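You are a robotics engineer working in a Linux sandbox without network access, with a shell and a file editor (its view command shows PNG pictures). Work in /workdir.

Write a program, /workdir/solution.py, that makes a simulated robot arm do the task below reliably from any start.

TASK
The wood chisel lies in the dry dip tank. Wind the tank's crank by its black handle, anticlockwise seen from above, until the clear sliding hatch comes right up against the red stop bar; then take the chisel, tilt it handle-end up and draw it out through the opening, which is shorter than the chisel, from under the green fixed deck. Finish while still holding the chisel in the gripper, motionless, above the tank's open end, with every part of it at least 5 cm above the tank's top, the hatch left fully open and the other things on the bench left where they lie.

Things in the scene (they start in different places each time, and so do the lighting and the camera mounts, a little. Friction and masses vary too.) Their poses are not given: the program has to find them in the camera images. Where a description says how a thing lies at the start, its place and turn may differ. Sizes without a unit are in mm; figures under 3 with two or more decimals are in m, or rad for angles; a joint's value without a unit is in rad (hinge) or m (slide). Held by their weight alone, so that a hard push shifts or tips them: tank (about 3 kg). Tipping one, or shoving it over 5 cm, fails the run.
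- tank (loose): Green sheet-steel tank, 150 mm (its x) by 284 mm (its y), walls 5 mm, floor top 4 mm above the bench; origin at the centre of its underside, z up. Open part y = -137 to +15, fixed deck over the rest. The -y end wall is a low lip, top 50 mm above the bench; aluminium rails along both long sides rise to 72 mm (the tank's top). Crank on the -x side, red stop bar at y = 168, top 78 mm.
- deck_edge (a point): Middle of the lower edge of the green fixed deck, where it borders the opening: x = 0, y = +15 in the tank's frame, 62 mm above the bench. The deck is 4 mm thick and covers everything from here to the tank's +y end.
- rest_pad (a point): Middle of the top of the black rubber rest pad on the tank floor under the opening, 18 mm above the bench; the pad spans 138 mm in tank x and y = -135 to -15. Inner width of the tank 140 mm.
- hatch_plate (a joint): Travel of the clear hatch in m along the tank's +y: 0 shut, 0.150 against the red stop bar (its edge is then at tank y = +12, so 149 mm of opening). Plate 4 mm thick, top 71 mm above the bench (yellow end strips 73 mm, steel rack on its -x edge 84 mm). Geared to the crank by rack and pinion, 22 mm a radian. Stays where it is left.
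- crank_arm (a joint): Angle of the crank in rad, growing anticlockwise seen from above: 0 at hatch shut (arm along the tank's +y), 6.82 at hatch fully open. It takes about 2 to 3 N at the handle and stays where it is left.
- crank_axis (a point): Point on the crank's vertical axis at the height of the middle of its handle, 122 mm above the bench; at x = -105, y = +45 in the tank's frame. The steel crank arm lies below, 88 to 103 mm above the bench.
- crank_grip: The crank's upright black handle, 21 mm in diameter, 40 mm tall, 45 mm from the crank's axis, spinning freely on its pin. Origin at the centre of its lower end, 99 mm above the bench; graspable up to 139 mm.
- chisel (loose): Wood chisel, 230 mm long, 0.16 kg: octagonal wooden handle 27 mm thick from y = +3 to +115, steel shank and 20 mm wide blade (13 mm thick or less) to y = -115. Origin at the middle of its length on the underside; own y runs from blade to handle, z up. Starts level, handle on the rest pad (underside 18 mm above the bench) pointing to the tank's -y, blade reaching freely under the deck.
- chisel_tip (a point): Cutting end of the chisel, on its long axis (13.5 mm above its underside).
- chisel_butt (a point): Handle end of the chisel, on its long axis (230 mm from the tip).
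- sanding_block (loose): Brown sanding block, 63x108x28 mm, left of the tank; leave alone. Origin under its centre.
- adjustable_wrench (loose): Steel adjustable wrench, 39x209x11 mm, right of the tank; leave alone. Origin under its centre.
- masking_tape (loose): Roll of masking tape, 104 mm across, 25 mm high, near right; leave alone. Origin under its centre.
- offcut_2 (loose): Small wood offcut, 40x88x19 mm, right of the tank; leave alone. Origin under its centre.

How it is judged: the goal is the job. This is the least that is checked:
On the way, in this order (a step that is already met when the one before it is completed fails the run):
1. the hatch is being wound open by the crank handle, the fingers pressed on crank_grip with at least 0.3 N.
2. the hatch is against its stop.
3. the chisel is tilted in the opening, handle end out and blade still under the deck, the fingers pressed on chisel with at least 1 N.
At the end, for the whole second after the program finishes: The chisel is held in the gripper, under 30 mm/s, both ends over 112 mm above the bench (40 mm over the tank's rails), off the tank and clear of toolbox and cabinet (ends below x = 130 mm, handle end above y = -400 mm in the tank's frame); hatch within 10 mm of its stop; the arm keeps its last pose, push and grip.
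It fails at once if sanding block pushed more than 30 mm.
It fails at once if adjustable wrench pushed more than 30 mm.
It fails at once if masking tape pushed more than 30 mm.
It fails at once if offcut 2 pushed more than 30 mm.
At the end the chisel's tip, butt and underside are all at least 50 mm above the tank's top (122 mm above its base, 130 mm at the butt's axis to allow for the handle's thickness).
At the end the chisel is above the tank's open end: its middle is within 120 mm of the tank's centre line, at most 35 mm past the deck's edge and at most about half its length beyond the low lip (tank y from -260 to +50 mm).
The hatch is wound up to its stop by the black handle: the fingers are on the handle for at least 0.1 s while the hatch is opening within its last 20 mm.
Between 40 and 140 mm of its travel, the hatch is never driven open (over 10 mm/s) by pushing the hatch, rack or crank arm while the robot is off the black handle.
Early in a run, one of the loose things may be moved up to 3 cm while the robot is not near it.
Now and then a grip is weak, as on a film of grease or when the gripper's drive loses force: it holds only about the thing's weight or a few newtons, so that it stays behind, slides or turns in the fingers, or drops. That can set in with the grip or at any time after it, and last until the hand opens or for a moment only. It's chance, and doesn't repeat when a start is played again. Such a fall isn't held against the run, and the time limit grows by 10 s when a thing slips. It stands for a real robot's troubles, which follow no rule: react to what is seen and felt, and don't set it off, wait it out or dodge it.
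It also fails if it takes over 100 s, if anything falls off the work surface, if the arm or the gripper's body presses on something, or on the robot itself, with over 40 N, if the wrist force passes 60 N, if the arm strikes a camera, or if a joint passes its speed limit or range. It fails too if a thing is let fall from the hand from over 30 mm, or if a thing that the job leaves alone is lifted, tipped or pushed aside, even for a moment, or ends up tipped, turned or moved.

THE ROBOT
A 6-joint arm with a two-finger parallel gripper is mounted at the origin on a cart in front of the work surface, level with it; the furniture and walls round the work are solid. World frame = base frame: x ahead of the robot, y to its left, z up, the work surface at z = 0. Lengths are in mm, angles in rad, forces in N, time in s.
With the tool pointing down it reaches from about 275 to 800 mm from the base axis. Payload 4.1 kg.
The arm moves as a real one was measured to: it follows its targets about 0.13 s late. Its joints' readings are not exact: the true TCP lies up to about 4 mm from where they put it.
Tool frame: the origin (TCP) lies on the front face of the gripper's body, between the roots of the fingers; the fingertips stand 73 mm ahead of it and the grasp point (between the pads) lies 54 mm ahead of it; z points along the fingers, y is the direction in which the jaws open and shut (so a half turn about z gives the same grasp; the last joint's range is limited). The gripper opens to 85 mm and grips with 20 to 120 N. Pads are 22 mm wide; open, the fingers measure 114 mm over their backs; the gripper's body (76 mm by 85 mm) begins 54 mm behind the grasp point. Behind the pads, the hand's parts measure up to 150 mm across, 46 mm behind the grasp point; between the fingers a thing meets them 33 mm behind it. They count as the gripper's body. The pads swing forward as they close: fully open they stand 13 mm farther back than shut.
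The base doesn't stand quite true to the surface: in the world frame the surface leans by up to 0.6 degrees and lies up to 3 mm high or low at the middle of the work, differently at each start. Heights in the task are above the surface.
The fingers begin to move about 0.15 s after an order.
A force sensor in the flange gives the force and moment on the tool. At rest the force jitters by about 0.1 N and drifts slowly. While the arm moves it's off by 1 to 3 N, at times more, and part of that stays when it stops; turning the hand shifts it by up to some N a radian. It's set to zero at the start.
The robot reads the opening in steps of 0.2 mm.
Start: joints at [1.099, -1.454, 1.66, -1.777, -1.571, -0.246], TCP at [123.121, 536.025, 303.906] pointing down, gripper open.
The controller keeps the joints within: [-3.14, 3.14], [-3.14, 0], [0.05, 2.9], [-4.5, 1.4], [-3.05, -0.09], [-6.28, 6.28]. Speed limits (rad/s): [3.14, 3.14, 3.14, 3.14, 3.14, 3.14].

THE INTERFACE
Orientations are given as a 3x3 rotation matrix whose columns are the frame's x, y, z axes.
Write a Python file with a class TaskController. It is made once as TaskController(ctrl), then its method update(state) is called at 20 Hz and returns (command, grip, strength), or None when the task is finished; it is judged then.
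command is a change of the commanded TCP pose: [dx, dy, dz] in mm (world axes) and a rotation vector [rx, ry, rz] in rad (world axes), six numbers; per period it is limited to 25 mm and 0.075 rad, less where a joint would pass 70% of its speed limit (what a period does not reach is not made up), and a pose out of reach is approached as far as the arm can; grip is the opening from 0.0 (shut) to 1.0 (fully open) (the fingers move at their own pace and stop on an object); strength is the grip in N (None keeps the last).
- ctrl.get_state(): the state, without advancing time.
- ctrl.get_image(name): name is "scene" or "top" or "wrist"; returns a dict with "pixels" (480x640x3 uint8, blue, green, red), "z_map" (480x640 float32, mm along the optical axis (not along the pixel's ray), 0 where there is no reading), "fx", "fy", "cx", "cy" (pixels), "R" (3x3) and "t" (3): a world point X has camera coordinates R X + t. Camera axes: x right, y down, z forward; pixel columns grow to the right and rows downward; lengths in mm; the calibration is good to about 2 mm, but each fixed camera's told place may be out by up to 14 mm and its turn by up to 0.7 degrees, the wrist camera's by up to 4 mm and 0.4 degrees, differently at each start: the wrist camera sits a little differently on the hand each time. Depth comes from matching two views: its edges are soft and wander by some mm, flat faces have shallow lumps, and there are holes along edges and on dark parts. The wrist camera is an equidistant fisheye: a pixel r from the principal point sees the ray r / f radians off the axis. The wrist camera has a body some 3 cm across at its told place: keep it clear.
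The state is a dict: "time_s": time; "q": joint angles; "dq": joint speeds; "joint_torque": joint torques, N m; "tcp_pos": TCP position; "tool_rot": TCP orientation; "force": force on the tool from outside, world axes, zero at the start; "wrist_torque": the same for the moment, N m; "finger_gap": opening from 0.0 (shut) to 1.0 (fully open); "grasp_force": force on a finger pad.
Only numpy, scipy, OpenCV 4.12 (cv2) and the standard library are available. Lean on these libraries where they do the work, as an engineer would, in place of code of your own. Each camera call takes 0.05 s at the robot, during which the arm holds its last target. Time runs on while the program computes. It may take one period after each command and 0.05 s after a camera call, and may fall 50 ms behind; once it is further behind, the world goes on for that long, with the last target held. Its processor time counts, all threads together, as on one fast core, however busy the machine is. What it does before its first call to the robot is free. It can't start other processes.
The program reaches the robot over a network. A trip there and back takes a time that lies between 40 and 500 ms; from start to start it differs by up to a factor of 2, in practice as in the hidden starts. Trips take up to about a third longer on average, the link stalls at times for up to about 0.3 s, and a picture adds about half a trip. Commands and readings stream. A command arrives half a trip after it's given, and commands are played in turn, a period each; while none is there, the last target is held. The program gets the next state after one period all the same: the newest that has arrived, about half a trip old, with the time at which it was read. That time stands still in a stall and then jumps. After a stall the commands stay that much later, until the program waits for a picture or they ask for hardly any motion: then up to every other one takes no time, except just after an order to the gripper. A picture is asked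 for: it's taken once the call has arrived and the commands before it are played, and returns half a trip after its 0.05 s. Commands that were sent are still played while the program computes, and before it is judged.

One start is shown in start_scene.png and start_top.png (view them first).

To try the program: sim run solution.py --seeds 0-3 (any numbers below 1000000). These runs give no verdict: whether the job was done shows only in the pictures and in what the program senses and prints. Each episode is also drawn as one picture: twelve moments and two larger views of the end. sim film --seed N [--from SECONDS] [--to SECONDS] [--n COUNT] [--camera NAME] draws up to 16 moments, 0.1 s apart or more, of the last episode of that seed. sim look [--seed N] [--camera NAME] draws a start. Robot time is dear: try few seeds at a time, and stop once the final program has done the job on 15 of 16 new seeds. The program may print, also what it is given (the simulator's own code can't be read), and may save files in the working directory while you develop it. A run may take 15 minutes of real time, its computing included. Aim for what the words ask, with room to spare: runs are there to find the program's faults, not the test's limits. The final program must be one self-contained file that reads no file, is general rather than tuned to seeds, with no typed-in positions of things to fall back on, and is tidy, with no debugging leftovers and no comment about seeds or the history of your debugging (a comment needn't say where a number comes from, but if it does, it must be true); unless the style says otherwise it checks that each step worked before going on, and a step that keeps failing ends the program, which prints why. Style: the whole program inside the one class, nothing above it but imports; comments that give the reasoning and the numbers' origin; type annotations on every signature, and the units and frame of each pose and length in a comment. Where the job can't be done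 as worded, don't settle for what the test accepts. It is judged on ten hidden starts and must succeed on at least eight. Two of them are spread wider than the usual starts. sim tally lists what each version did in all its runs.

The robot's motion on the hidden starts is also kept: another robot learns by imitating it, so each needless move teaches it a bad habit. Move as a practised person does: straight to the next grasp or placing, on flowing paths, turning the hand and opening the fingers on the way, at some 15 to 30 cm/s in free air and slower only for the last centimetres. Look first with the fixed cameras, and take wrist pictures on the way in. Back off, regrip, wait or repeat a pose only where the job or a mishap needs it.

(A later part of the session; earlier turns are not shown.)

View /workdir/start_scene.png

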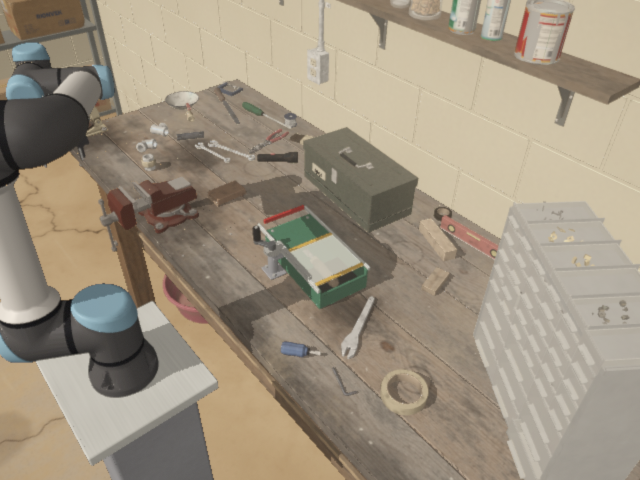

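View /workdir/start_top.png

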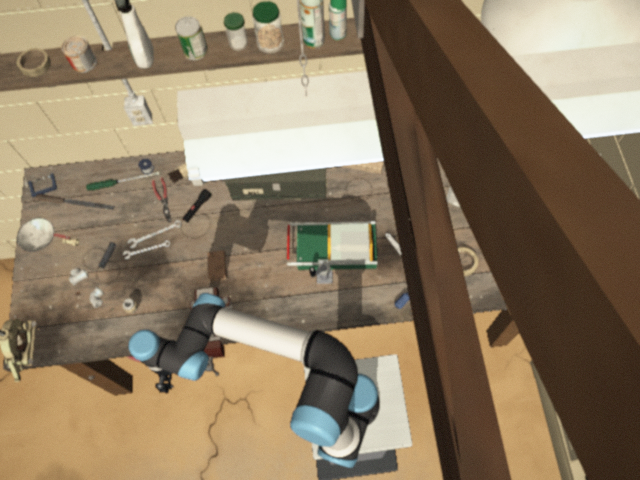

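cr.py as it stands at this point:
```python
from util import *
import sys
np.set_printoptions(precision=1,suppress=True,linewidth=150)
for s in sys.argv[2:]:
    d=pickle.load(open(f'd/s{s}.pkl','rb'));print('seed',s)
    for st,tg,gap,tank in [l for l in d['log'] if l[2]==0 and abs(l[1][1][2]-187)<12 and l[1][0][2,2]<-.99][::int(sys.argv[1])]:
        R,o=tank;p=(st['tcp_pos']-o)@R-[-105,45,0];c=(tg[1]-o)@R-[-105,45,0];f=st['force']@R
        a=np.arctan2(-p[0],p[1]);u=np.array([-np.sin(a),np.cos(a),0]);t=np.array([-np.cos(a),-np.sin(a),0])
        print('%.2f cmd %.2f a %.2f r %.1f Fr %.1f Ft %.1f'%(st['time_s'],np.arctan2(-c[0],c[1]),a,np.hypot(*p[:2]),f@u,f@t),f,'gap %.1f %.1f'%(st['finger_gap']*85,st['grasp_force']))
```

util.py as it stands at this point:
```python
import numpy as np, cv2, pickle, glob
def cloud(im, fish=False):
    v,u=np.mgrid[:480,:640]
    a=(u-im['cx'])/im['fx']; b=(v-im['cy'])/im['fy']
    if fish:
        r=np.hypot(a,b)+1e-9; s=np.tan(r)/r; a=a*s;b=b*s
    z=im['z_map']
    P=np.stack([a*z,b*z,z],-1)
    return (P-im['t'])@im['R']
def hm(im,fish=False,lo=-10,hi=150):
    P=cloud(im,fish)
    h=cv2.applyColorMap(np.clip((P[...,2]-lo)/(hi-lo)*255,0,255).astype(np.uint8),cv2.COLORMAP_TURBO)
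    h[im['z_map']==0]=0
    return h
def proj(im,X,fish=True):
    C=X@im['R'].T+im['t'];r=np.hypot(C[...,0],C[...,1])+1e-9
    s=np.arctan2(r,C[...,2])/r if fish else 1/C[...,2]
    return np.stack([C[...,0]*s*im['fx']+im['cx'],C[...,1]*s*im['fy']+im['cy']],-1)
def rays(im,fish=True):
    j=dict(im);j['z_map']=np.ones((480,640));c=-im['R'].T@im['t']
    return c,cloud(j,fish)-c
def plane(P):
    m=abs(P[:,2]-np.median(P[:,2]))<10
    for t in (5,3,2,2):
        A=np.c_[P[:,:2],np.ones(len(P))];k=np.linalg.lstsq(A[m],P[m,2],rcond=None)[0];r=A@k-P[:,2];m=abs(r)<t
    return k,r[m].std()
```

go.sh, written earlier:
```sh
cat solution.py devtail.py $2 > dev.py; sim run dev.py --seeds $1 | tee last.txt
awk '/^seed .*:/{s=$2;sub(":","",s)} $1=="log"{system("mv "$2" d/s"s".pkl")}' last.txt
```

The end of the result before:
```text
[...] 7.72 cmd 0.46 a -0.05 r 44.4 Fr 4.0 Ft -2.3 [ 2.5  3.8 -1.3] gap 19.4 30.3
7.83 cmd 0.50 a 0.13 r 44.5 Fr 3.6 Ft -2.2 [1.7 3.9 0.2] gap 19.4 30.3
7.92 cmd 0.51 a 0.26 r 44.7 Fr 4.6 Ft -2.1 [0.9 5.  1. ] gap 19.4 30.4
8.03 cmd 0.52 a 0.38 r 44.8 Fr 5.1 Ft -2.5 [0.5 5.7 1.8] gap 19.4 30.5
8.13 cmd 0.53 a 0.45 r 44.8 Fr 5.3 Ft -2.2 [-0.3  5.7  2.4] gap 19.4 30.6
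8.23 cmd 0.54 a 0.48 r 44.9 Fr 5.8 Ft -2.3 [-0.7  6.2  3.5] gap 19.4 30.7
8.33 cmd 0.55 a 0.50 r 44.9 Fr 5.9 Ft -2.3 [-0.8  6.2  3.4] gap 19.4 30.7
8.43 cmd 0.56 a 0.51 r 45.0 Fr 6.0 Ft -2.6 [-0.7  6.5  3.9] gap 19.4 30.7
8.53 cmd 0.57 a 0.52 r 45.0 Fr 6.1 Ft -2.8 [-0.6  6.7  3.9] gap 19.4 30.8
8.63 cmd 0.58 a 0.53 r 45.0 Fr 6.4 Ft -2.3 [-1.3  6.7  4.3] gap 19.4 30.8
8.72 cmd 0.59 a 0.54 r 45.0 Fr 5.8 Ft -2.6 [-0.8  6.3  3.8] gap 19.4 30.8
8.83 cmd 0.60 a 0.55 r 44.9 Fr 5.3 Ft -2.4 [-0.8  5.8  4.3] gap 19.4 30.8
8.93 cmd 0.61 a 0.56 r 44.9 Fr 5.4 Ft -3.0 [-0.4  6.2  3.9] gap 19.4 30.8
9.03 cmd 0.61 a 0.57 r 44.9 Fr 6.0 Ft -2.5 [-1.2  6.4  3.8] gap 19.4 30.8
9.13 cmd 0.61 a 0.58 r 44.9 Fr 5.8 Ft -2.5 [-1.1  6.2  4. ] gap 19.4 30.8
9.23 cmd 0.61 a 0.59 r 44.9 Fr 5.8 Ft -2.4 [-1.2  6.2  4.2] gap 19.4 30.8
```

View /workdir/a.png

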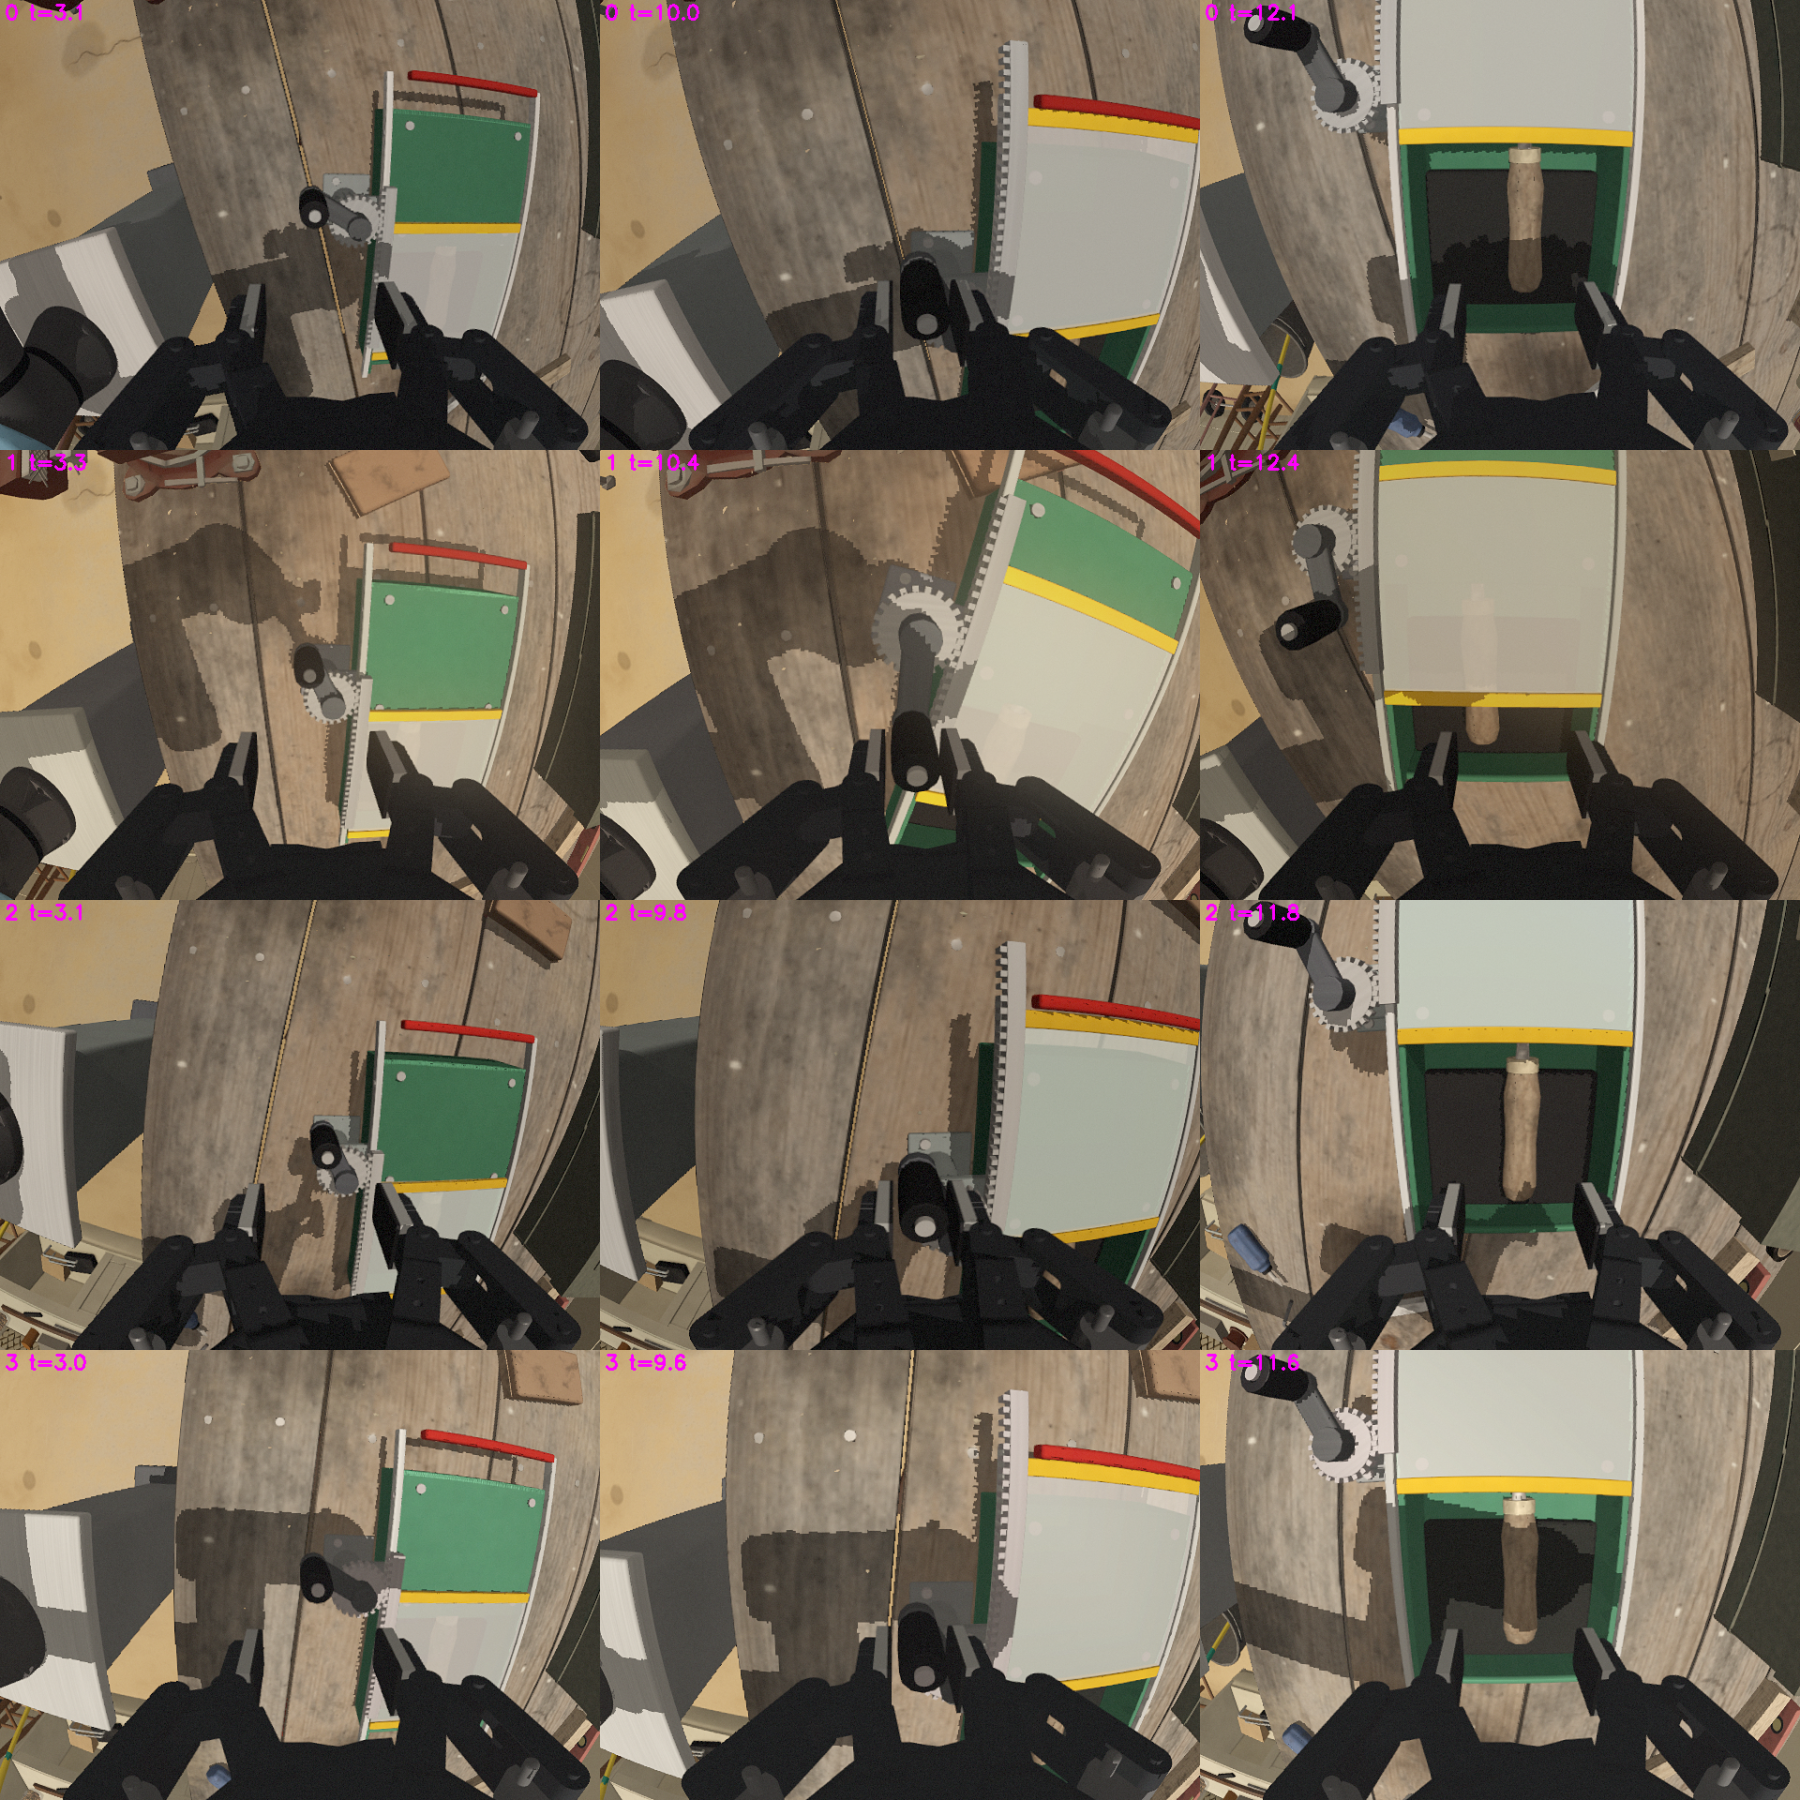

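```bash
cd /workdir; python3 cr.py 2 1 3 | cut -c1-90
```

```text
seed 1
4.25 cmd 0.55 a 0.64 r 40.9 Fr -0.3 Ft -0.2 [ 0.3 -0.1  0.3] gap 51.0 0.0
4.35 cmd 0.55 a 0.60 r 42.4 Fr 0.2 Ft -0.8 [0.5 0.6 0.3] gap 51.0 0.0
4.46 cmd 0.55 a 0.58 r 44.0 Fr 0.2 Ft -0.6 [0.4 0.5 0.1] gap 51.0 0.0
4.55 cmd 0.55 a 0.56 r 45.0 Fr 0.3 Ft -1.4 [1. 1. 0.] gap 51.0 0.0
4.65 cmd 0.55 a 0.55 r 45.6 Fr -0.3 Ft -0.7 [ 0.7  0.1 -0.2] gap 51.0 0.0
4.76 cmd 0.55 a 0.55 r 45.9 Fr 0.1 Ft -0.8 [0.7 0.5 0.1] gap 51.0 0.0
4.85 cmd 0.55 a 0.55 r 46.0 Fr 0.2 Ft -1.1 [0.8 0.7 0.3] gap 42.8 0.0
4.96 cmd 0.55 a 0.55 r 46.0 Fr 0.2 Ft -0.5 [0.3 0.4 0.4] gap 26.6 0.0
5.05 cmd 0.55 a 0.55 r 46.1 Fr 1.5 Ft -0.1 [-0.7  1.3  2.8] gap 19.4 30.7
5.16 cmd 0.58 a 0.55 r 46.1 Fr 1.3 Ft -0.3 [-0.4  1.3  2.7] gap 19.4 30.7
5.26 cmd 0.64 a 0.55 r 46.1 Fr 1.5 Ft -0.2 [-0.6  1.4  3.1] gap 19.4 30.7
5.36 cmd 0.75 a 0.55 r 46.1 Fr 1.6 Ft -0.3 [-0.6  1.5  2.9] gap 19.4 30.7
5.46 cmd 0.90 a 0.55 r 46.1 Fr 1.4 Ft -0.3 [-0.5  1.3  2.7] gap 19.4 30.7
5.56 cmd 1.08 a 0.55 r 46.1 Fr 1.2 Ft -1.3 [0.5 1.7 2.4] gap 19.4 30.6
5.62 cmd 1.31 a 0.55 r 46.0 Fr 1.4 Ft -2.3 [1.2 2.4 1.3] gap 19.4 30.6
5.76 cmd 1.55 a 0.61 r 46.1 Fr 2.6 Ft -2.7 [0.7 3.7 0.5] gap 19.4 30.5
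5.86 cmd 1.79 a 0.70 r 46.1 Fr 4.3 Ft -2.9 [-0.5  5.1  0.8] gap 19.4 30.6
5.95 cmd 2.02 a 0.82 r 46.1 Fr 4.6 Ft -2.8 [-1.4  5.2  0.3] gap 19.4 30.6
6.04 cmd 2.26 a 0.97 r 45.9 Fr 4.2 Ft -3.3 [-1.6  5.   1.1] gap 19.4 30.6
6.15 cmd 2.51 a 1.18 r 45.6 Fr 5.3 Ft -3.6 [-3.5  5.3  1.3] gap 19.4 30.6
6.23 cmd 2.75 a 1.37 r 45.4 Fr 5.7 Ft -3.9 [-4.8  5.   1.6] gap 19.4 30.6
6.36 cmd 2.99 a 1.66 r 45.1 Fr 5.5 Ft -3.8 [-5.9  3.2  1.9] gap 19.4 30.7
6.46 cmd -3.05 a 1.90 r 44.7 Fr 5.2 Ft -3.2 [-6.   1.4  2.1] gap 19.4 30.7
6.55 cmd -2.80 a 2.12 r 44.5 Fr 4.5 Ft -3.9 [-5.9  1.   2.7] gap 19.4 30.8
6.65 cmd -2.56 a 2.36 r 44.2 Fr 4.4 Ft -3.1 [-5.3 -1.   1.3] gap 19.4 30.6
6.76 cmd -2.31 a 2.63 r 44.0 Fr 3.9 Ft -2.7 [-4.3 -2.1  0.5] gap 19.4 30.5
6.86 cmd -2.07 a 2.87 r 43.8 Fr 2.6 Ft -2.5 [-3.1 -1.8 -0.9] gap 19.4 30.4
6.96 cmd -1.82 a 3.11 r 43.7 Fr 2.8 Ft -3.2 [-3.2 -2.7 -1. ] gap 19.4 30.3
7.06 cmd -1.58 a -2.93 r 43.5 Fr 3.2 Ft -2.5 [-1.8 -3.7 -1.8] gap 19.4 30.3
7.16 cmd -1.34 a -2.68 r 43.6 Fr 2.3 Ft -2.8 [-1.4 -3.3 -2.1] gap 19.4 30.3
7.26 cmd -1.09 a -2.44 r 43.6 Fr 3.6 Ft -3.0 [ 0.  -4.7 -1.8] gap 19.4 30.3
7.33 cmd -0.86 a -2.25 r 43.7 Fr 3.4 Ft -3.3 [ 0.6 -4.7 -1.4] gap 19.4 30.3
7.43 cmd -0.62 a -2.01 r 43.9 Fr 3.7 Ft -3.3 [ 1.9 -4.6 -1.3] gap 19.4 30.3
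7.56 cmd -0.38 a -1.71 r 44.0 Fr 3.6 Ft -4.9 [ 2.9 -5.3 -1.1] gap 19.4 30.3
7.66 cmd -0.16 a -1.46 r 44.2 Fr 2.2 Ft -5.7 [ 2.8 -5.4 -0.4] gap 19.4 30.4
7.76 cmd 0.03 a -1.22 r 44.3 Fr 1.9 Ft -6.5 [ 4.  -5.5  1.2] gap 19.4 30.5
7.85 cmd 0.19 a -1.00 r 44.5 Fr 1.9 Ft -5.2 [ 4.4 -3.3  0.2] gap 19.4 30.5
7.95 cmd 0.32 a -0.76 r 44.6 Fr 2.2 Ft -6.5 [ 6.2 -2.9 -0.1] gap 19.4 30.4
8.03 cmd 0.41 a -0.56 r 44.7 Fr 0.7 Ft -5.1 [ 4.7 -2.1 -0.3] gap 19.4 30.4
8.15 cmd 0.47 a -0.29 r 44.9 Fr -0.7 Ft -5.2 [ 4.8 -2.2 -0.1] gap 19.4 30.4
8.24 cmd 0.50 a -0.10 r 45.1 Fr -1.7 Ft -3.9 [ 3.7 -2.1 -0.5] gap 19.4 30.4
8.34 cmd 0.51 a 0.08 r 45.2 Fr -3.5 Ft -3.8 [ 4.1 -3.2 -0.3] gap 19.4 30.5
8.44 cmd 0.52 a 0.22 r 45.3 Fr -4.0 Ft -2.2 [ 3.1 -3.4 -0.1] gap 19.4 30.5
8.55 cmd 0.53 a 0.35 r 45.6 Fr 1.3 Ft -2.4 [ 1.8  2.1 -0. ] gap 19.4 30.5
8.65 cmd 0.54 a 0.43 r 46.1 Fr 3.5 Ft -3.4 [ 1.7  4.6 -1. ] gap 19.4 30.4
8.76 cmd 0.55 a 0.48 r 46.2 Fr 3.3 Ft -4.0 [ 2.   4.8 -0.2] gap 19.4 30.4
8.86 cmd 0.56 a 0.50 r 46.2 Fr 3.1 Ft -3.8 [ 1.8  4.6 -0. ] gap 19.4 30.4
8.96 cmd 0.57 a 0.51 r 46.2 Fr 3.4 Ft -3.9 [ 1.7  4.9 -0.3] gap 19.4 30.4
9.06 cmd 0.58 a 0.52 r 46.2 Fr 3.0 Ft -4.2 [ 2.1  4.7 -0.2] gap 19.4 30.4
9.14 cmd 0.59 a 0.53 r 46.2 Fr 2.9 Ft -4.4 [2.3 4.7 0.1] gap 19.4 30.4
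9.26 cmd 0.60 a 0.54 r 46.2 Fr 3.0 Ft -4.3 [2.2 4.8 0.2] gap 19.4 30.4
9.36 cmd 0.60 a 0.55 r 46.2 Fr 2.9 Ft -4.2 [ 2.1  4.6 -0.1] gap 19.4 30.4
9.46 cmd 0.60 a 0.56 r 46.2 Fr 2.7 Ft -4.5 [ 2.3  4.6 -0.5] gap 19.4 30.4
9.54 cmd 0.60 a 0.57 r 46.2 Fr 2.8 Ft -4.6 [ 2.4  4.9 -0.3] gap 19.4 30.4
seed 3
3.96 cmd 1.02 a 1.07 r 44.6 Fr 0.2 Ft 0.1 [-0.3  0.  -0.3] gap 51.0 0.0
4.05 cmd 1.02 a 1.05 r 44.7 Fr 0.6 Ft 0.5 [-0.8 -0.1 -0.4] gap 51.0 0.0
4.15 cmd 1.02 a 1.03 r 44.7 Fr 0.0 Ft 0.1 [-0.1 -0.1 -1.1] gap 51.0 0.0
4.25 cmd 1.02 a 1.02 r 44.7 Fr 0.3 Ft -0.1 [-0.3  0.2 -0.7] gap 51.0 0.0
4.35 cmd 1.02 a 1.02 r 44.7 Fr 0.8 Ft 0.6 [-1.  -0.1 -0.6] gap 51.0 0.0
4.46 cmd 1.02 a 1.02 r 44.7 Fr 0.9 Ft 0.7 [-1.1 -0.1 -0.1] gap 36.5 0.0
4.55 cmd 1.02 a 1.02 r 44.7 Fr 0.6 Ft 0.5 [-0.8 -0.1  0. ] gap 22.9 0.0
4.65 cmd 1.03 a 1.02 r 44.6 Fr 0.6 Ft 0.6 [-0.9 -0.2  2.2] gap 19.4 31.1
4.74 cmd 1.08 a 1.02 r 44.6 Fr 0.6 Ft 0.7 [-0.8 -0.3  2.3] gap 19.4 31.1
4.86 cmd 1.17 a 1.02 r 44.6 Fr 0.7 Ft 0.6 [-0.9 -0.2  2.3] gap 19.4 31.1
4.96 cmd 1.30 a 1.02 r 44.6 Fr 0.6 Ft 0.4 [-0.7 -0.1  2. ] gap 19.4 31.1
5.03 cmd 1.47 a 1.03 r 44.6 Fr -0.4 Ft -1.5 [1.1 1.1 0.4] gap 19.4 30.9
5.16 cmd 1.68 a 1.08 r 44.5 Fr -1.1 Ft -1.7 [ 1.8  1.  -0.4] gap 19.4 30.9
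5.26 cmd 1.92 a 1.16 r 44.5 Fr -1.8 Ft -1.9 [ 2.4  1.  -1.4] gap 19.4 30.8
5.36 cmd 2.17 a 1.29 r 44.4 Fr -2.3 Ft -2.3 [ 2.9  1.6 -2.5] gap 19.4 30.6
5.46 cmd 2.41 a 1.45 r 44.3 Fr -2.5 Ft -2.5 [ 2.8  2.2 -3.1] gap 19.4 30.6
5.56 cmd 2.65 a 1.66 r 44.1 Fr -3.4 Ft -2.4 [ 3.2  2.7 -3.3] gap 19.4 30.6
5.65 cmd 2.89 a 1.87 r 44.0 Fr -2.9 Ft -2.6 [ 2.   3.3 -2.4] gap 19.4 30.6
5.76 cmd 3.13 a 2.13 r 44.0 Fr -2.4 Ft -2.5 [ 0.7  3.4 -2.6] gap 19.4 30.6
5.86 cmd -2.92 a 2.37 r 44.0 Fr -1.9 Ft -2.5 [-0.5  3.1 -3. ] gap 19.4 30.6
5.96 cmd -2.68 a 2.61 r 44.1 Fr -1.6 Ft -2.2 [-1.   2.5 -2. ] gap 19.4 30.7
6.06 cmd -2.44 a 2.85 r 44.2 Fr -0.6 Ft -3.0 [-2.7  1.4 -0.8] gap 19.4 30.8
6.16 cmd -2.20 a 3.09 r 44.3 Fr 0.0 Ft -2.6 [-2.6  0.1 -0.8] gap 19.4 30.8
6.26 cmd -1.96 a -2.96 r 44.5 Fr -0.6 Ft -2.4 [-2.5  0.1 -0.5] gap 19.4 30.9
6.35 cmd -1.73 a -2.74 r 44.7 Fr 0.1 Ft -2.5 [-2.3 -1.1 -1.2] gap 19.4 30.9
6.46 cmd -1.49 a -2.48 r 44.8 Fr 2.8 Ft -2.4 [-0.2 -3.6 -0.8] gap 19.4 30.8
6.55 cmd -1.25 a -2.26 r 45.0 Fr 3.7 Ft -2.8 [ 1.  -4.5 -1.9] gap 19.4 30.8
6.66 cmd -1.01 a -2.01 r 45.1 Fr 6.2 Ft -2.2 [ 4.7 -4.6 -3.1] gap 19.4 30.6
6.75 cmd -0.77 a -1.79 r 45.1 Fr 6.8 Ft -2.0 [ 6.2 -3.4 -2.3] gap 19.4 30.7
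6.86 cmd -0.53 a -1.53 r 45.1 Fr 6.3 Ft -1.9 [ 6.4 -1.7 -2. ] gap 19.4 30.8
6.96 cmd -0.29 a -1.29 r 45.0 Fr 5.9 Ft -1.8 [ 6.2 -0.1 -0.7] gap 19.4 30.9
7.06 cmd -0.08 a -1.05 r 44.8 Fr 5.5 Ft -2.5 [ 6.   0.5 -0.1] gap 19.4 30.9
7.16 cmd 0.09 a -0.81 r 44.8 Fr 4.8 Ft -2.2 [ 5.   1.7 -0.1] gap 19.4 30.9
7.26 cmd 0.24 a -0.57 r 44.7 Fr 4.4 Ft -2.1 [ 4.1  2.5 -0.1] gap 19.4 30.9
7.32 cmd 0.36 a -0.43 r 44.6 Fr 4.3 Ft -1.6 [3.3 3.2 0.3] gap 19.4 31.0
7.46 cmd 0.44 a -0.13 r 44.7 Fr 4.4 Ft -1.7 [2.2 4.1 0.5] gap 19.4 31.0
7.55 cmd 0.49 a 0.04 r 44.8 Fr 3.9 Ft -1.3 [1.1 4.  0.4] gap 19.4 31.0
7.66 cmd 0.50 a 0.19 r 44.8 Fr 4.3 Ft -1.6 [0.8 4.6 1.3] gap 19.4 31.0
7.76 cmd 0.51 a 0.30 r 44.9 Fr 5.4 Ft -1.3 [-0.3  5.5  1.8] gap 19.4 31.1
7.85 cmd 0.52 a 0.39 r 45.0 Fr 5.2 Ft -1.3 [-0.8  5.3  2.4] gap 19.4 31.1
7.93 cmd 0.53 a 0.45 r 45.1 Fr 5.7 Ft -1.4 [-1.2  5.8  2.9] gap 19.4 31.2
8.06 cmd 0.54 a 0.49 r 45.1 Fr 5.7 Ft -1.5 [-1.3  5.7  3.7] gap 19.4 31.3
8.16 cmd 0.55 a 0.50 r 45.1 Fr 5.9 Ft -1.4 [-1.7  5.8  3.3] gap 19.4 31.3
8.26 cmd 0.56 a 0.51 r 45.1 Fr 6.4 Ft -1.2 [-2.1  6.1  3.9] gap 19.4 31.3
8.34 cmd 0.57 a 0.52 r 45.1 Fr 5.9 Ft -1.3 [-1.8  5.8  3.8] gap 19.4 31.3
8.44 cmd 0.58 a 0.53 r 45.1 Fr 6.2 Ft -1.6 [-1.8  6.2  3.9] gap 19.4 31.3
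8.55 cmd 0.59 a 0.54 r 45.1 Fr 6.2 Ft -1.3 [-2.1  6.   3.7] gap 19.4 31.3
8.65 cmd 0.60 a 0.55 r 45.1 Fr 6.5 Ft -1.7 [-2.   6.4  4. ] gap 19.4 31.3
8.74 cmd 0.60 a 0.56 r 45.2 Fr 7.0 Ft -1.8 [-2.2  6.9  4. ] gap 19.4 31.4
8.85 cmd 0.60 a 0.57 r 45.2 Fr 6.7 Ft -1.5 [-2.4  6.5  4.1] gap 19.4 31.4
8.94 cmd 0.60 a 0.58 r 45.0 Fr 4.5 Ft -2.9 [-0.   5.4  2.3] gap 19.4 31.2
```

```bash
cd /workdir; mkdir -p d/v1; cp d/s?.pkl d/v1/; cat > exp1.py <<'E'

Dev=TaskController
class TaskController(Dev):
    def _job(self):
        self._find_tank(self._look("scene"))
        self.gap = self.OPEN_GAP
        yield from self._glide(self._over_tank(self._handle_at(self.travel / self.GEAR), 195), 300)
        yield from self._hold(0.15)
        view = self._look("wrist")
        view = self._look("wrist")
        self._find_tank(view)
        handle = self._find_handle(view)
        print('fine', self.tank.pos, self.tank.rot[:, 0], self.travel, handle, self.camera_shift)
        arm = handle - self.CRANK_AXIS
        angle = np.arctan2(-arm[0], arm[1])
        yield from self._glide(self._over_tank(handle, 111), 200)
        yield from self._hold(0.3)
        self._look("wrist")
        yield from self._grip(30)
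        self._look("wrist")
        off = handle - self._handle_at(angle); print('off',off); t=0
        while angle < 6.82+0.12:
            angle += (0.4 if angle<6.75 else 0.08)*.05*min(1,t); t+=.05
            u=np.array([-np.sin(angle),np.cos(angle)])
            f=(self.state['force']@self.tank.rot)[:2]@u
            off=off+u*f*.05*.2
            yield self._step(self._over_tank(self._handle_at(angle) + off+u*.25*np.sin(2*np.pi*t), 111))
        yield from self._hold(0.5)
        self.tank0=self.tank
        self._find_tank(self._look("wrist"))
        print('after', self.tank.pos, self.tank.rot[:, 0], self.travel)
        self.tank=self.tank0
E
sh go.sh 0-3 exp1.py
cat > an.py <<'E'
from util import *
np.set_printoptions(precision=2,suppress=True,linewidth=170)
for s in range(4):
    d=pickle.load(open(f'd/s{s}.pkl','rb'));L=[l for l in d['log'] if l[0]['grasp_force']>5];R,o=L[0][3]
    t=np.array([l[0]['time_s'] for l in L]);p=np.array([(l[0]['tcp_pos']-o)@R-[-105,45,0] for l in L])[:,:2];f=np.array([l[0]['force']@R for l in L])[:,:2]
    a=np.unwrap(np.arctan2(-p[:,0],p[:,1]));r=np.hypot(*p.T);u=p/r[:,None];Fr=(f*u).sum(1);Ft=f[:,1]*u[:,0]-f[:,0]*u[:,1]
    rows=[]
    for i in range(20,len(t)-20,20):
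        k=slice(i,i+20);c=np.linalg.lstsq(np.c_[r[k],t[k]-t[i],np.ones(20)],Fr[k],rcond=None)[0];rows.append([a[k].mean(),r[k].mean(),Fr[k].mean(),Ft[k].mean(),-c[0]])
    print(s);print(np.array(rows).T)
    rows=np.array(rows);A=np.c_[-np.sin(rows[:,0]),np.cos(rows[:,0]),np.ones(len(rows))];y=rows[:,1]+rows[:,2]/np.maximum(rows[:,4],4);c=np.linalg.lstsq(A,y,rcond=None)[0];print('circle',c,y-A@c)
    print('end',np.c_[a,Ft][-60::5].T)
E
python3 an.py
```

```text
seed 0: ran (26.16 s)
  peaks (forces smoothed over 0.04 s; joint_speed as a share of its limit): {'wrist_N': 7.46, 'joint_speed': 0.24}
  printed:
    fine [526.631  59.189   7.485] [ 0.971 -0.238 -0.003] 24.501760882554947 [-142.868   69.436] -0.03985015537357661
    off [-0.057  0.037]
    after [523.313  60.879   6.885] [ 0.977 -0.211 -0.003] 149.09373967078682
    log /workdir/d/r_14695651.pkl t 24.0583
seed 1: ran (28.04 s, 0.05 s of it while the program computed)
  peaks (forces smoothed over 0.04 s; joint_speed as a share of its limit): {'wrist_N': 7.86, 'joint_speed': 0.23}
  printed:
    fine [573.25  132.181   2.487] [ 0.994 -0.113 -0.006] 11.391158909201778 [-128.774   84.342] 3.7820955462488115
    off [-0.5    0.828]
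    after [572.523 132.747   2.38 ] [ 0.996 -0.094 -0.006] 149.07671230833753
    log /workdir/d/r_14698334.pkl t 25.9583
seed 2: ran (26.75 s)
  peaks (forces smoothed over 0.04 s; joint_speed as a share of its limit): {'wrist_N': 7.96, 'joint_speed': 0.3}
  printed:
    fine [592.987  70.113   1.283] [0.982 0.189 0.009] 11.306814324708313 [-126.036   84.355] 0.2823123599857258
    off [ 0.177 -0.332]
    after [589.552  69.453   1.197] [0.978 0.209 0.009] 149.04843028131936
    log /workdir/d/r_14693860.pkl t 24.9583
seed 3: ran (25.49 s, 0.1 s of it while the program computed)
  peaks (forces smoothed over 0.04 s; joint_speed as a share of its limit): {'wrist_N': 6.28, 'joint_speed': 0.3}
  printed:
    fine [552.612 100.435   1.069] [0.997 0.079 0.011] 24.033288396319506 [-143.195   68.495] 0.780236279837105
    off [ 0.134 -0.082]
    after [549.566 100.645   0.889] [0.995 0.103 0.01 ] 149.06093441451915
    log /workdir/d/r_14692775.pkl t 23.6167
seed 0 drawn, picture: /workdir/pics/film_18_0.png
seed 1 drawn, picture: /workdir/pics/film_18_1.png
seed 2 drawn, picture: /workdir/pics/film_18_2.png
seed 3 drawn, picture: /workdir/pics/film_18_3.png
4 run
0
[[ 1.2   1.59  1.99  2.39  2.8   3.2   3.61  4.01  4.41  4.81  5.2   5.6   5.99  6.38  6.73  6.84]
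 [44.84 44.5  44.32 44.3  44.31 44.36 44.48 44.67 44.96 45.27 45.59 45.86 46.02 46.01 45.82 45.59]
 [-1.91 -1.44 -0.4  -0.55 -1.18 -1.24 -1.89 -1.58 -1.46 -1.04 -0.69 -0.22 -0.38 -0.47 -0.74 -1.31]
 [-2.   -1.83 -1.86 -1.96 -1.83 -1.8  -1.79 -1.78 -1.62 -1.68 -1.64 -1.6  -1.59 -1.79 -1.81 -4.08]
 [14.92  7.58 13.19 20.39 17.49 14.48 18.15 17.9  19.33 19.86 20.14 19.66 19.98 16.76 12.52  3.96]]
circle [ 0.34  0.83 44.94] [-0.22 -0.28 -0.02  0.17  0.19  0.13  0.01 -0.09 -0.14 -0.14 -0.08  0.05  0.17  0.25  0.21 -0.21]
end [[ 6.49  6.59  6.68  6.76  6.79  6.81  6.82  6.84  6.86  6.88  6.9   6.92]
 [-1.67 -1.7  -1.89 -1.6  -1.96 -1.72 -4.04 -4.84 -4.13 -4.1  -3.87 -4.26]]
1
[[ 0.71  1.08  1.47  1.86  2.25  2.63  3.03  3.44  3.85  4.27  4.69  5.11  5.52  5.93  6.33  6.7   6.85]
 [46.22 46.61 46.94 46.93 46.59 45.9  45.02 44.13 43.43 42.99 42.89 43.15 43.71 44.5  45.33 46.03 46.26]
 [ 2.3   4.58  3.73  3.53  2.37  2.1   1.98  1.89  1.91  1.79  1.73  1.58  1.74  1.59  1.42  0.66  0.09]
 [-2.38 -2.58 -2.43 -2.01 -1.9  -1.54 -1.41 -1.19 -1.16 -1.05 -1.4  -1.67 -1.76 -2.03 -2.39 -2.44 -3.18]
 [14.18 21.15 22.64 24.96 18.19 12.46  9.68 15.63 14.04 16.64 16.45 19.82 20.76 18.56 19.01  9.76 10.26]]
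circle [-2.07  0.13 45.08] [-0.15 -0.14 -0.05  0.05  0.11  0.1   0.05 -0.1  -0.07 -0.06 -0.01  0.01  0.04  0.09  0.09  0.05 -0.02]
end [[ 6.54  6.63  6.74  6.79  6.81  6.83  6.85  6.87  6.88  6.9   6.92  6.94]
 [-2.31 -2.6  -2.72 -2.49 -2.48 -2.3  -2.59 -4.64 -4.58 -4.57 -4.4  -4.63]]
2
[[ 0.72  1.11  1.51  1.91  2.31  2.7   3.1   3.49  3.89  4.29  4.66  5.05  5.45  5.86  6.26  6.65  6.82  6.9 ]
 [44.83 44.97 45.13 45.3  45.39 45.4  45.31 45.19 45.07 44.95 44.84 44.79 44.76 44.73 44.7  44.74 44.81 44.69]
 [ 0.82  0.83  1.16  0.97  0.83  0.74  0.48  0.83  0.74  0.84  1.26  1.01  0.86  0.88  0.47  0.86  0.32 -1.94]
 [-2.1  -2.07 -2.05 -1.85 -1.78 -1.62 -1.48 -1.36 -1.3  -1.53 -1.36 -1.49 -1.57 -1.8  -1.97 -2.03 -2.71 -4.72]
 [22.39 24.22 24.09 23.25 19.25 12.03 19.63 18.4  18.45 22.34 21.52 22.13 18.65 16.74 16.2  19.61 19.31  1.77]]
circle [-0.12 -0.35 45.02] [ 0.04  0.04  0.07  0.09  0.1   0.07 -0.05 -0.07 -0.09 -0.06 -0.02  0.05  0.11  0.14  0.07  0.05  0.05 -0.59]
end [[ 6.49  6.59  6.69  6.76  6.78  6.8   6.82  6.84  6.86  6.88  6.9   6.92]
 [-2.2  -2.   -2.06 -1.89 -2.05 -2.09 -1.72 -4.64 -4.95 -5.15 -4.69 -4.52]]
3
[[ 1.23  1.61  2.02  2.42  2.83  3.23  3.63  4.03  4.43  4.83  5.22  5.61  6.01  6.4   6.74  6.84]
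 [44.59 44.37 44.32 44.35 44.43 44.55 44.76 45.02 45.28 45.55 45.73 45.86 45.84 45.63 45.39 45.16]
 [-1.68 -0.59 -0.47 -0.56 -0.97 -1.17 -1.   -1.37 -0.53 -0.9   0.08 -0.2  -0.33 -0.61 -0.42 -1.33]
 [-1.58 -1.78 -1.96 -2.01 -2.19 -2.17 -2.13 -2.   -1.89 -1.72 -1.63 -1.65 -1.53 -1.37 -1.57 -4.23]
 [18.27 15.86 20.65 20.12 15.26 17.1  17.33 22.36 19.76 23.84 20.97 18.79 16.38 14.16 13.5   2.69]]
circle [ 0.55  0.56 44.97] [-0.14 -0.07  0.06  0.13  0.1   0.02 -0.03 -0.09 -0.1  -0.07  0.01  0.1   0.16  0.13  0.12 -0.33]
end [[ 6.47  6.56  6.67  6.75  6.78  6.8   6.82  6.84  6.86  6.88  6.9   6.92]
 [-1.23 -1.85 -1.39 -1.58 -1.6  -1.54 -4.19 -4.45 -3.84 -4.59 -4.14 -4.48]]
```

```bash
cd /workdir; mkdir -p d/v2; cp d/s?.pkl d/v2/; cat > toy.py <<'E'
import numpy as np
def run(w,d0,gp,gi,lead=0,press=0,N=3000,dmin=0.3,F0=1.0):
    g=np.random.default_rng(0);U=lambda a,b:g.uniform(a,b,N)
    K=U(12,25);Fm=U(5,10)*(1+press/25);Fc=U(1.5,2.8);dl=(U(.3,.85)/.05).astype(int);bias=g.normal(0,.8,(N,2))
    c=g.normal(0,1.3,(N,2));a0=U(.3,1.3);a=a0.copy();u=np.c_[-np.sin(a),np.cos(a)];c-=u*(c*u).sum(1)[:,None];c0=c.copy()
    rp=np.array([45,105.])/115;M=np.eye(2)+np.outer(rp,rp)*.7+np.diag([.5,0])
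    hist=[];d=np.zeros(N);I=np.zeros(N);mx=np.zeros(N);rate=0;ff=np.zeros(N);p=45*u
    for k in range(int(7/w/.05)+10):
        rate=min(w,rate+.15);on=a<6.82;da=rate*.05*on;a=a+da
        fr=np.array(hist)[np.maximum(k-dl,0),np.arange(N)] if hist else np.zeros(N)
        ff+=.3*(fr-ff)
        I=np.clip(I+gi*(ff+F0)*da,dmin-d0,8)
        want=d0+I+gp*np.maximum(ff-1,0)
        d+=np.clip(want-d,-5*da,5*da)
        b=a;pn=(45+d)[:,None]*np.c_[-np.sin(b),np.cos(b)]+lead*(np.c_[-np.cos(a0),-np.sin(a0)]-np.c_[-np.cos(b),-np.sin(b)])
        for s in range(1,9):
            q=p+(pn-p)*s/8;r=q-c;L=np.hypot(*r.T);u=r/L[:,None];t=np.c_[-u[:,1],u[:,0]]
            Ft=Fc+.35*rate;A=((u@M)*u).sum(1);B=((u@M)*t).sum(1)*Ft;C=((t@M)*t).sum(1)*Ft**2-Fm**2
            D=np.sqrt(np.maximum(B*B-A*C,.3));T=K*(L-45);Tc=np.clip(T,(-B-D)/A,(-B+D)/A)
            f=Tc[:,None]*u+Ft[:,None]*t;v=f@M
            c+=v*np.clip((T-Tc)/K/(v*u).sum(1),0,1/np.hypot(*v.T))[:,None]*on[:,None]
        hist.append(((bias-f)*np.c_[-np.sin(a),np.cos(a)]).sum(1));mx=np.maximum(mx,np.hypot(*(c-c0).T))
    print(f'w {w} d0 {d0} gp {gp} gi {gi} lead {lead} press {press} dmin {dmin}: shift',np.percentile(mx,[50,90,99]).round(1),'>20mm %.1f%%'%(100*(mx>20).mean()))
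run(2.4,0,0,0,dmin=0)
for d0 in(1,1.5,2):run(1.5,d0,0,0)
for a in [(1.5,1,.5,0),(1.5,1,1,0),(1.5,1,1,.1),(1.5,1.5,1,0),(1.5,1.5,.5,0),(1.5,2,1,0),(1.,1.5,1,0),(2,1.5,1,0),(1.5,1.5,1,0,1.5),(1.5,1.5,1,0,0,6),(1.5,1.5,1,0,1.5,6),(1.5,1,1,0,0,6)]:run(*a)
E
python3 toy.py
```

```text
w 2.4 d0 0 gp 0 gi 0 lead 0 press 0 dmin 0: shift [51.7 87.3 90. ] >20mm 100.0%
w 1.5 d0 1 gp 0 gi 0 lead 0 press 0 dmin 0.3: shift [65.1 89.  91. ] >20mm 100.0%
w 1.5 d0 1.5 gp 0 gi 0 lead 0 press 0 dmin 0.3: shift [65.8 89.3 91.4] >20mm 100.0%
w 1.5 d0 2 gp 0 gi 0 lead 0 press 0 dmin 0.3: shift [66.5 89.6 91.9] >20mm 100.0%
w 1.5 d0 1 gp 0.5 gi 0 lead 0 press 0 dmin 0.3: shift [65.1 89.  91. ] >20mm 100.0%
w 1.5 d0 1 gp 1 gi 0 lead 0 press 0 dmin 0.3: shift [65.1 89.  91. ] >20mm 100.0%
w 1.5 d0 1 gp 1 gi 0.1 lead 0 press 0 dmin 0.3: shift [65.4 88.6 90.5] >20mm 100.0%
w 1.5 d0 1.5 gp 1 gi 0 lead 0 press 0 dmin 0.3: shift [65.6 89.2 91.4] >20mm 100.0%
w 1.5 d0 1.5 gp 0.5 gi 0 lead 0 press 0 dmin 0.3: shift [65.8 89.2 91.4] >20mm 100.0%
w 1.5 d0 2 gp 1 gi 0 lead 0 press 0 dmin 0.3: shift [66.3 89.5 91.9] >20mm 100.0%
w 1.0 d0 1.5 gp 1 gi 0 lead 0 press 0 dmin 0.3: shift [74.4 90.3 91.5] >20mm 100.0%
w 2 d0 1.5 gp 1 gi 0 lead 0 press 0 dmin 0.3: shift [58.  89.  91.4] >20mm 100.0%
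w 1.5 d0 1.5 gp 1 gi 0 lead 1.5 press 0 dmin 0.3: shift [66.9 88.7 91.3] >20mm 100.0%
w 1.5 d0 1.5 gp 1 gi 0 lead 0 press 6 dmin 0.3: shift [55.5 86.  91.3] >20mm 100.0%
w 1.5 d0 1.5 gp 1 gi 0 lead 1.5 press 6 dmin 0.3: shift [55.8 85.3 91.2] >20mm 100.0%
w 1.5 d0 1 gp 1 gi 0 lead 0 press 6 dmin 0.3: shift [54.9 85.6 90.9] >20mm 100.0%
```

```bash
cd /workdir; sed -i 's/^        hist.append/        p=pn;hist.append/' toy.py; python3 toy.py
```

```text
w 2.4 d0 0 gp 0 gi 0 lead 0 press 0 dmin 0: shift [ 1.4 90.1 92.1] >20mm 20.7%
w 1.5 d0 1 gp 0 gi 0 lead 0 press 0 dmin 0.3: shift [ 2.3  3.9 92.7] >20mm 3.3%
w 1.5 d0 1.5 gp 0 gi 0 lead 0 press 0 dmin 0.3: shift [ 3.2  4.7 92.5] >20mm 1.8%
w 1.5 d0 2 gp 0 gi 0 lead 0 press 0 dmin 0.3: shift [ 4.2  5.6 54.7] >20mm 1.1%
w 1.5 d0 1 gp 0.5 gi 0 lead 0 press 0 dmin 0.3: shift [ 2.4  4.3 91.8] >20mm 1.8%
w 1.5 d0 1 gp 1 gi 0 lead 0 press 0 dmin 0.3: shift [ 2.6  5.8 91.9] >20mm 2.1%
w 1.5 d0 1 gp 1 gi 0.1 lead 0 press 0 dmin 0.3: shift [ 2.3  6.1 92.4] >20mm 1.7%
w 1.5 d0 1.5 gp 1 gi 0 lead 0 press 0 dmin 0.3: shift [ 3.4  5.8 49.4] >20mm 1.3%
w 1.5 d0 1.5 gp 0.5 gi 0 lead 0 press 0 dmin 0.3: shift [3.3 4.9 8.2] >20mm 1.0%
w 1.5 d0 2 gp 1 gi 0 lead 0 press 0 dmin 0.3: shift [4.3 6.2 9.4] >20mm 0.8%
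w 1.0 d0 1.5 gp 1 gi 0 lead 0 press 0 dmin 0.3: shift [ 3.6  5.9 17.8] >20mm 0.9%
w 2 d0 1.5 gp 1 gi 0 lead 0 press 0 dmin 0.3: shift [ 3.2  5.5 92.4] >20mm 1.5%
w 1.5 d0 1.5 gp 1 gi 0 lead 1.5 press 0 dmin 0.3: shift [3.9 5.9 7.6] >20mm 0.3%
w 1.5 d0 1.5 gp 1 gi 0 lead 0 press 6 dmin 0.3: shift [3.4 6.  8.1] >20mm 0.0%
w 1.5 d0 1.5 gp 1 gi 0 lead 1.5 press 6 dmin 0.3: shift [4.1 6.1 7.6] >20mm 0.0%
w 1.5 d0 1 gp 1 gi 0 lead 0 press 6 dmin 0.3: shift [2.4 5.8 8.2] >20mm 0.1%
```

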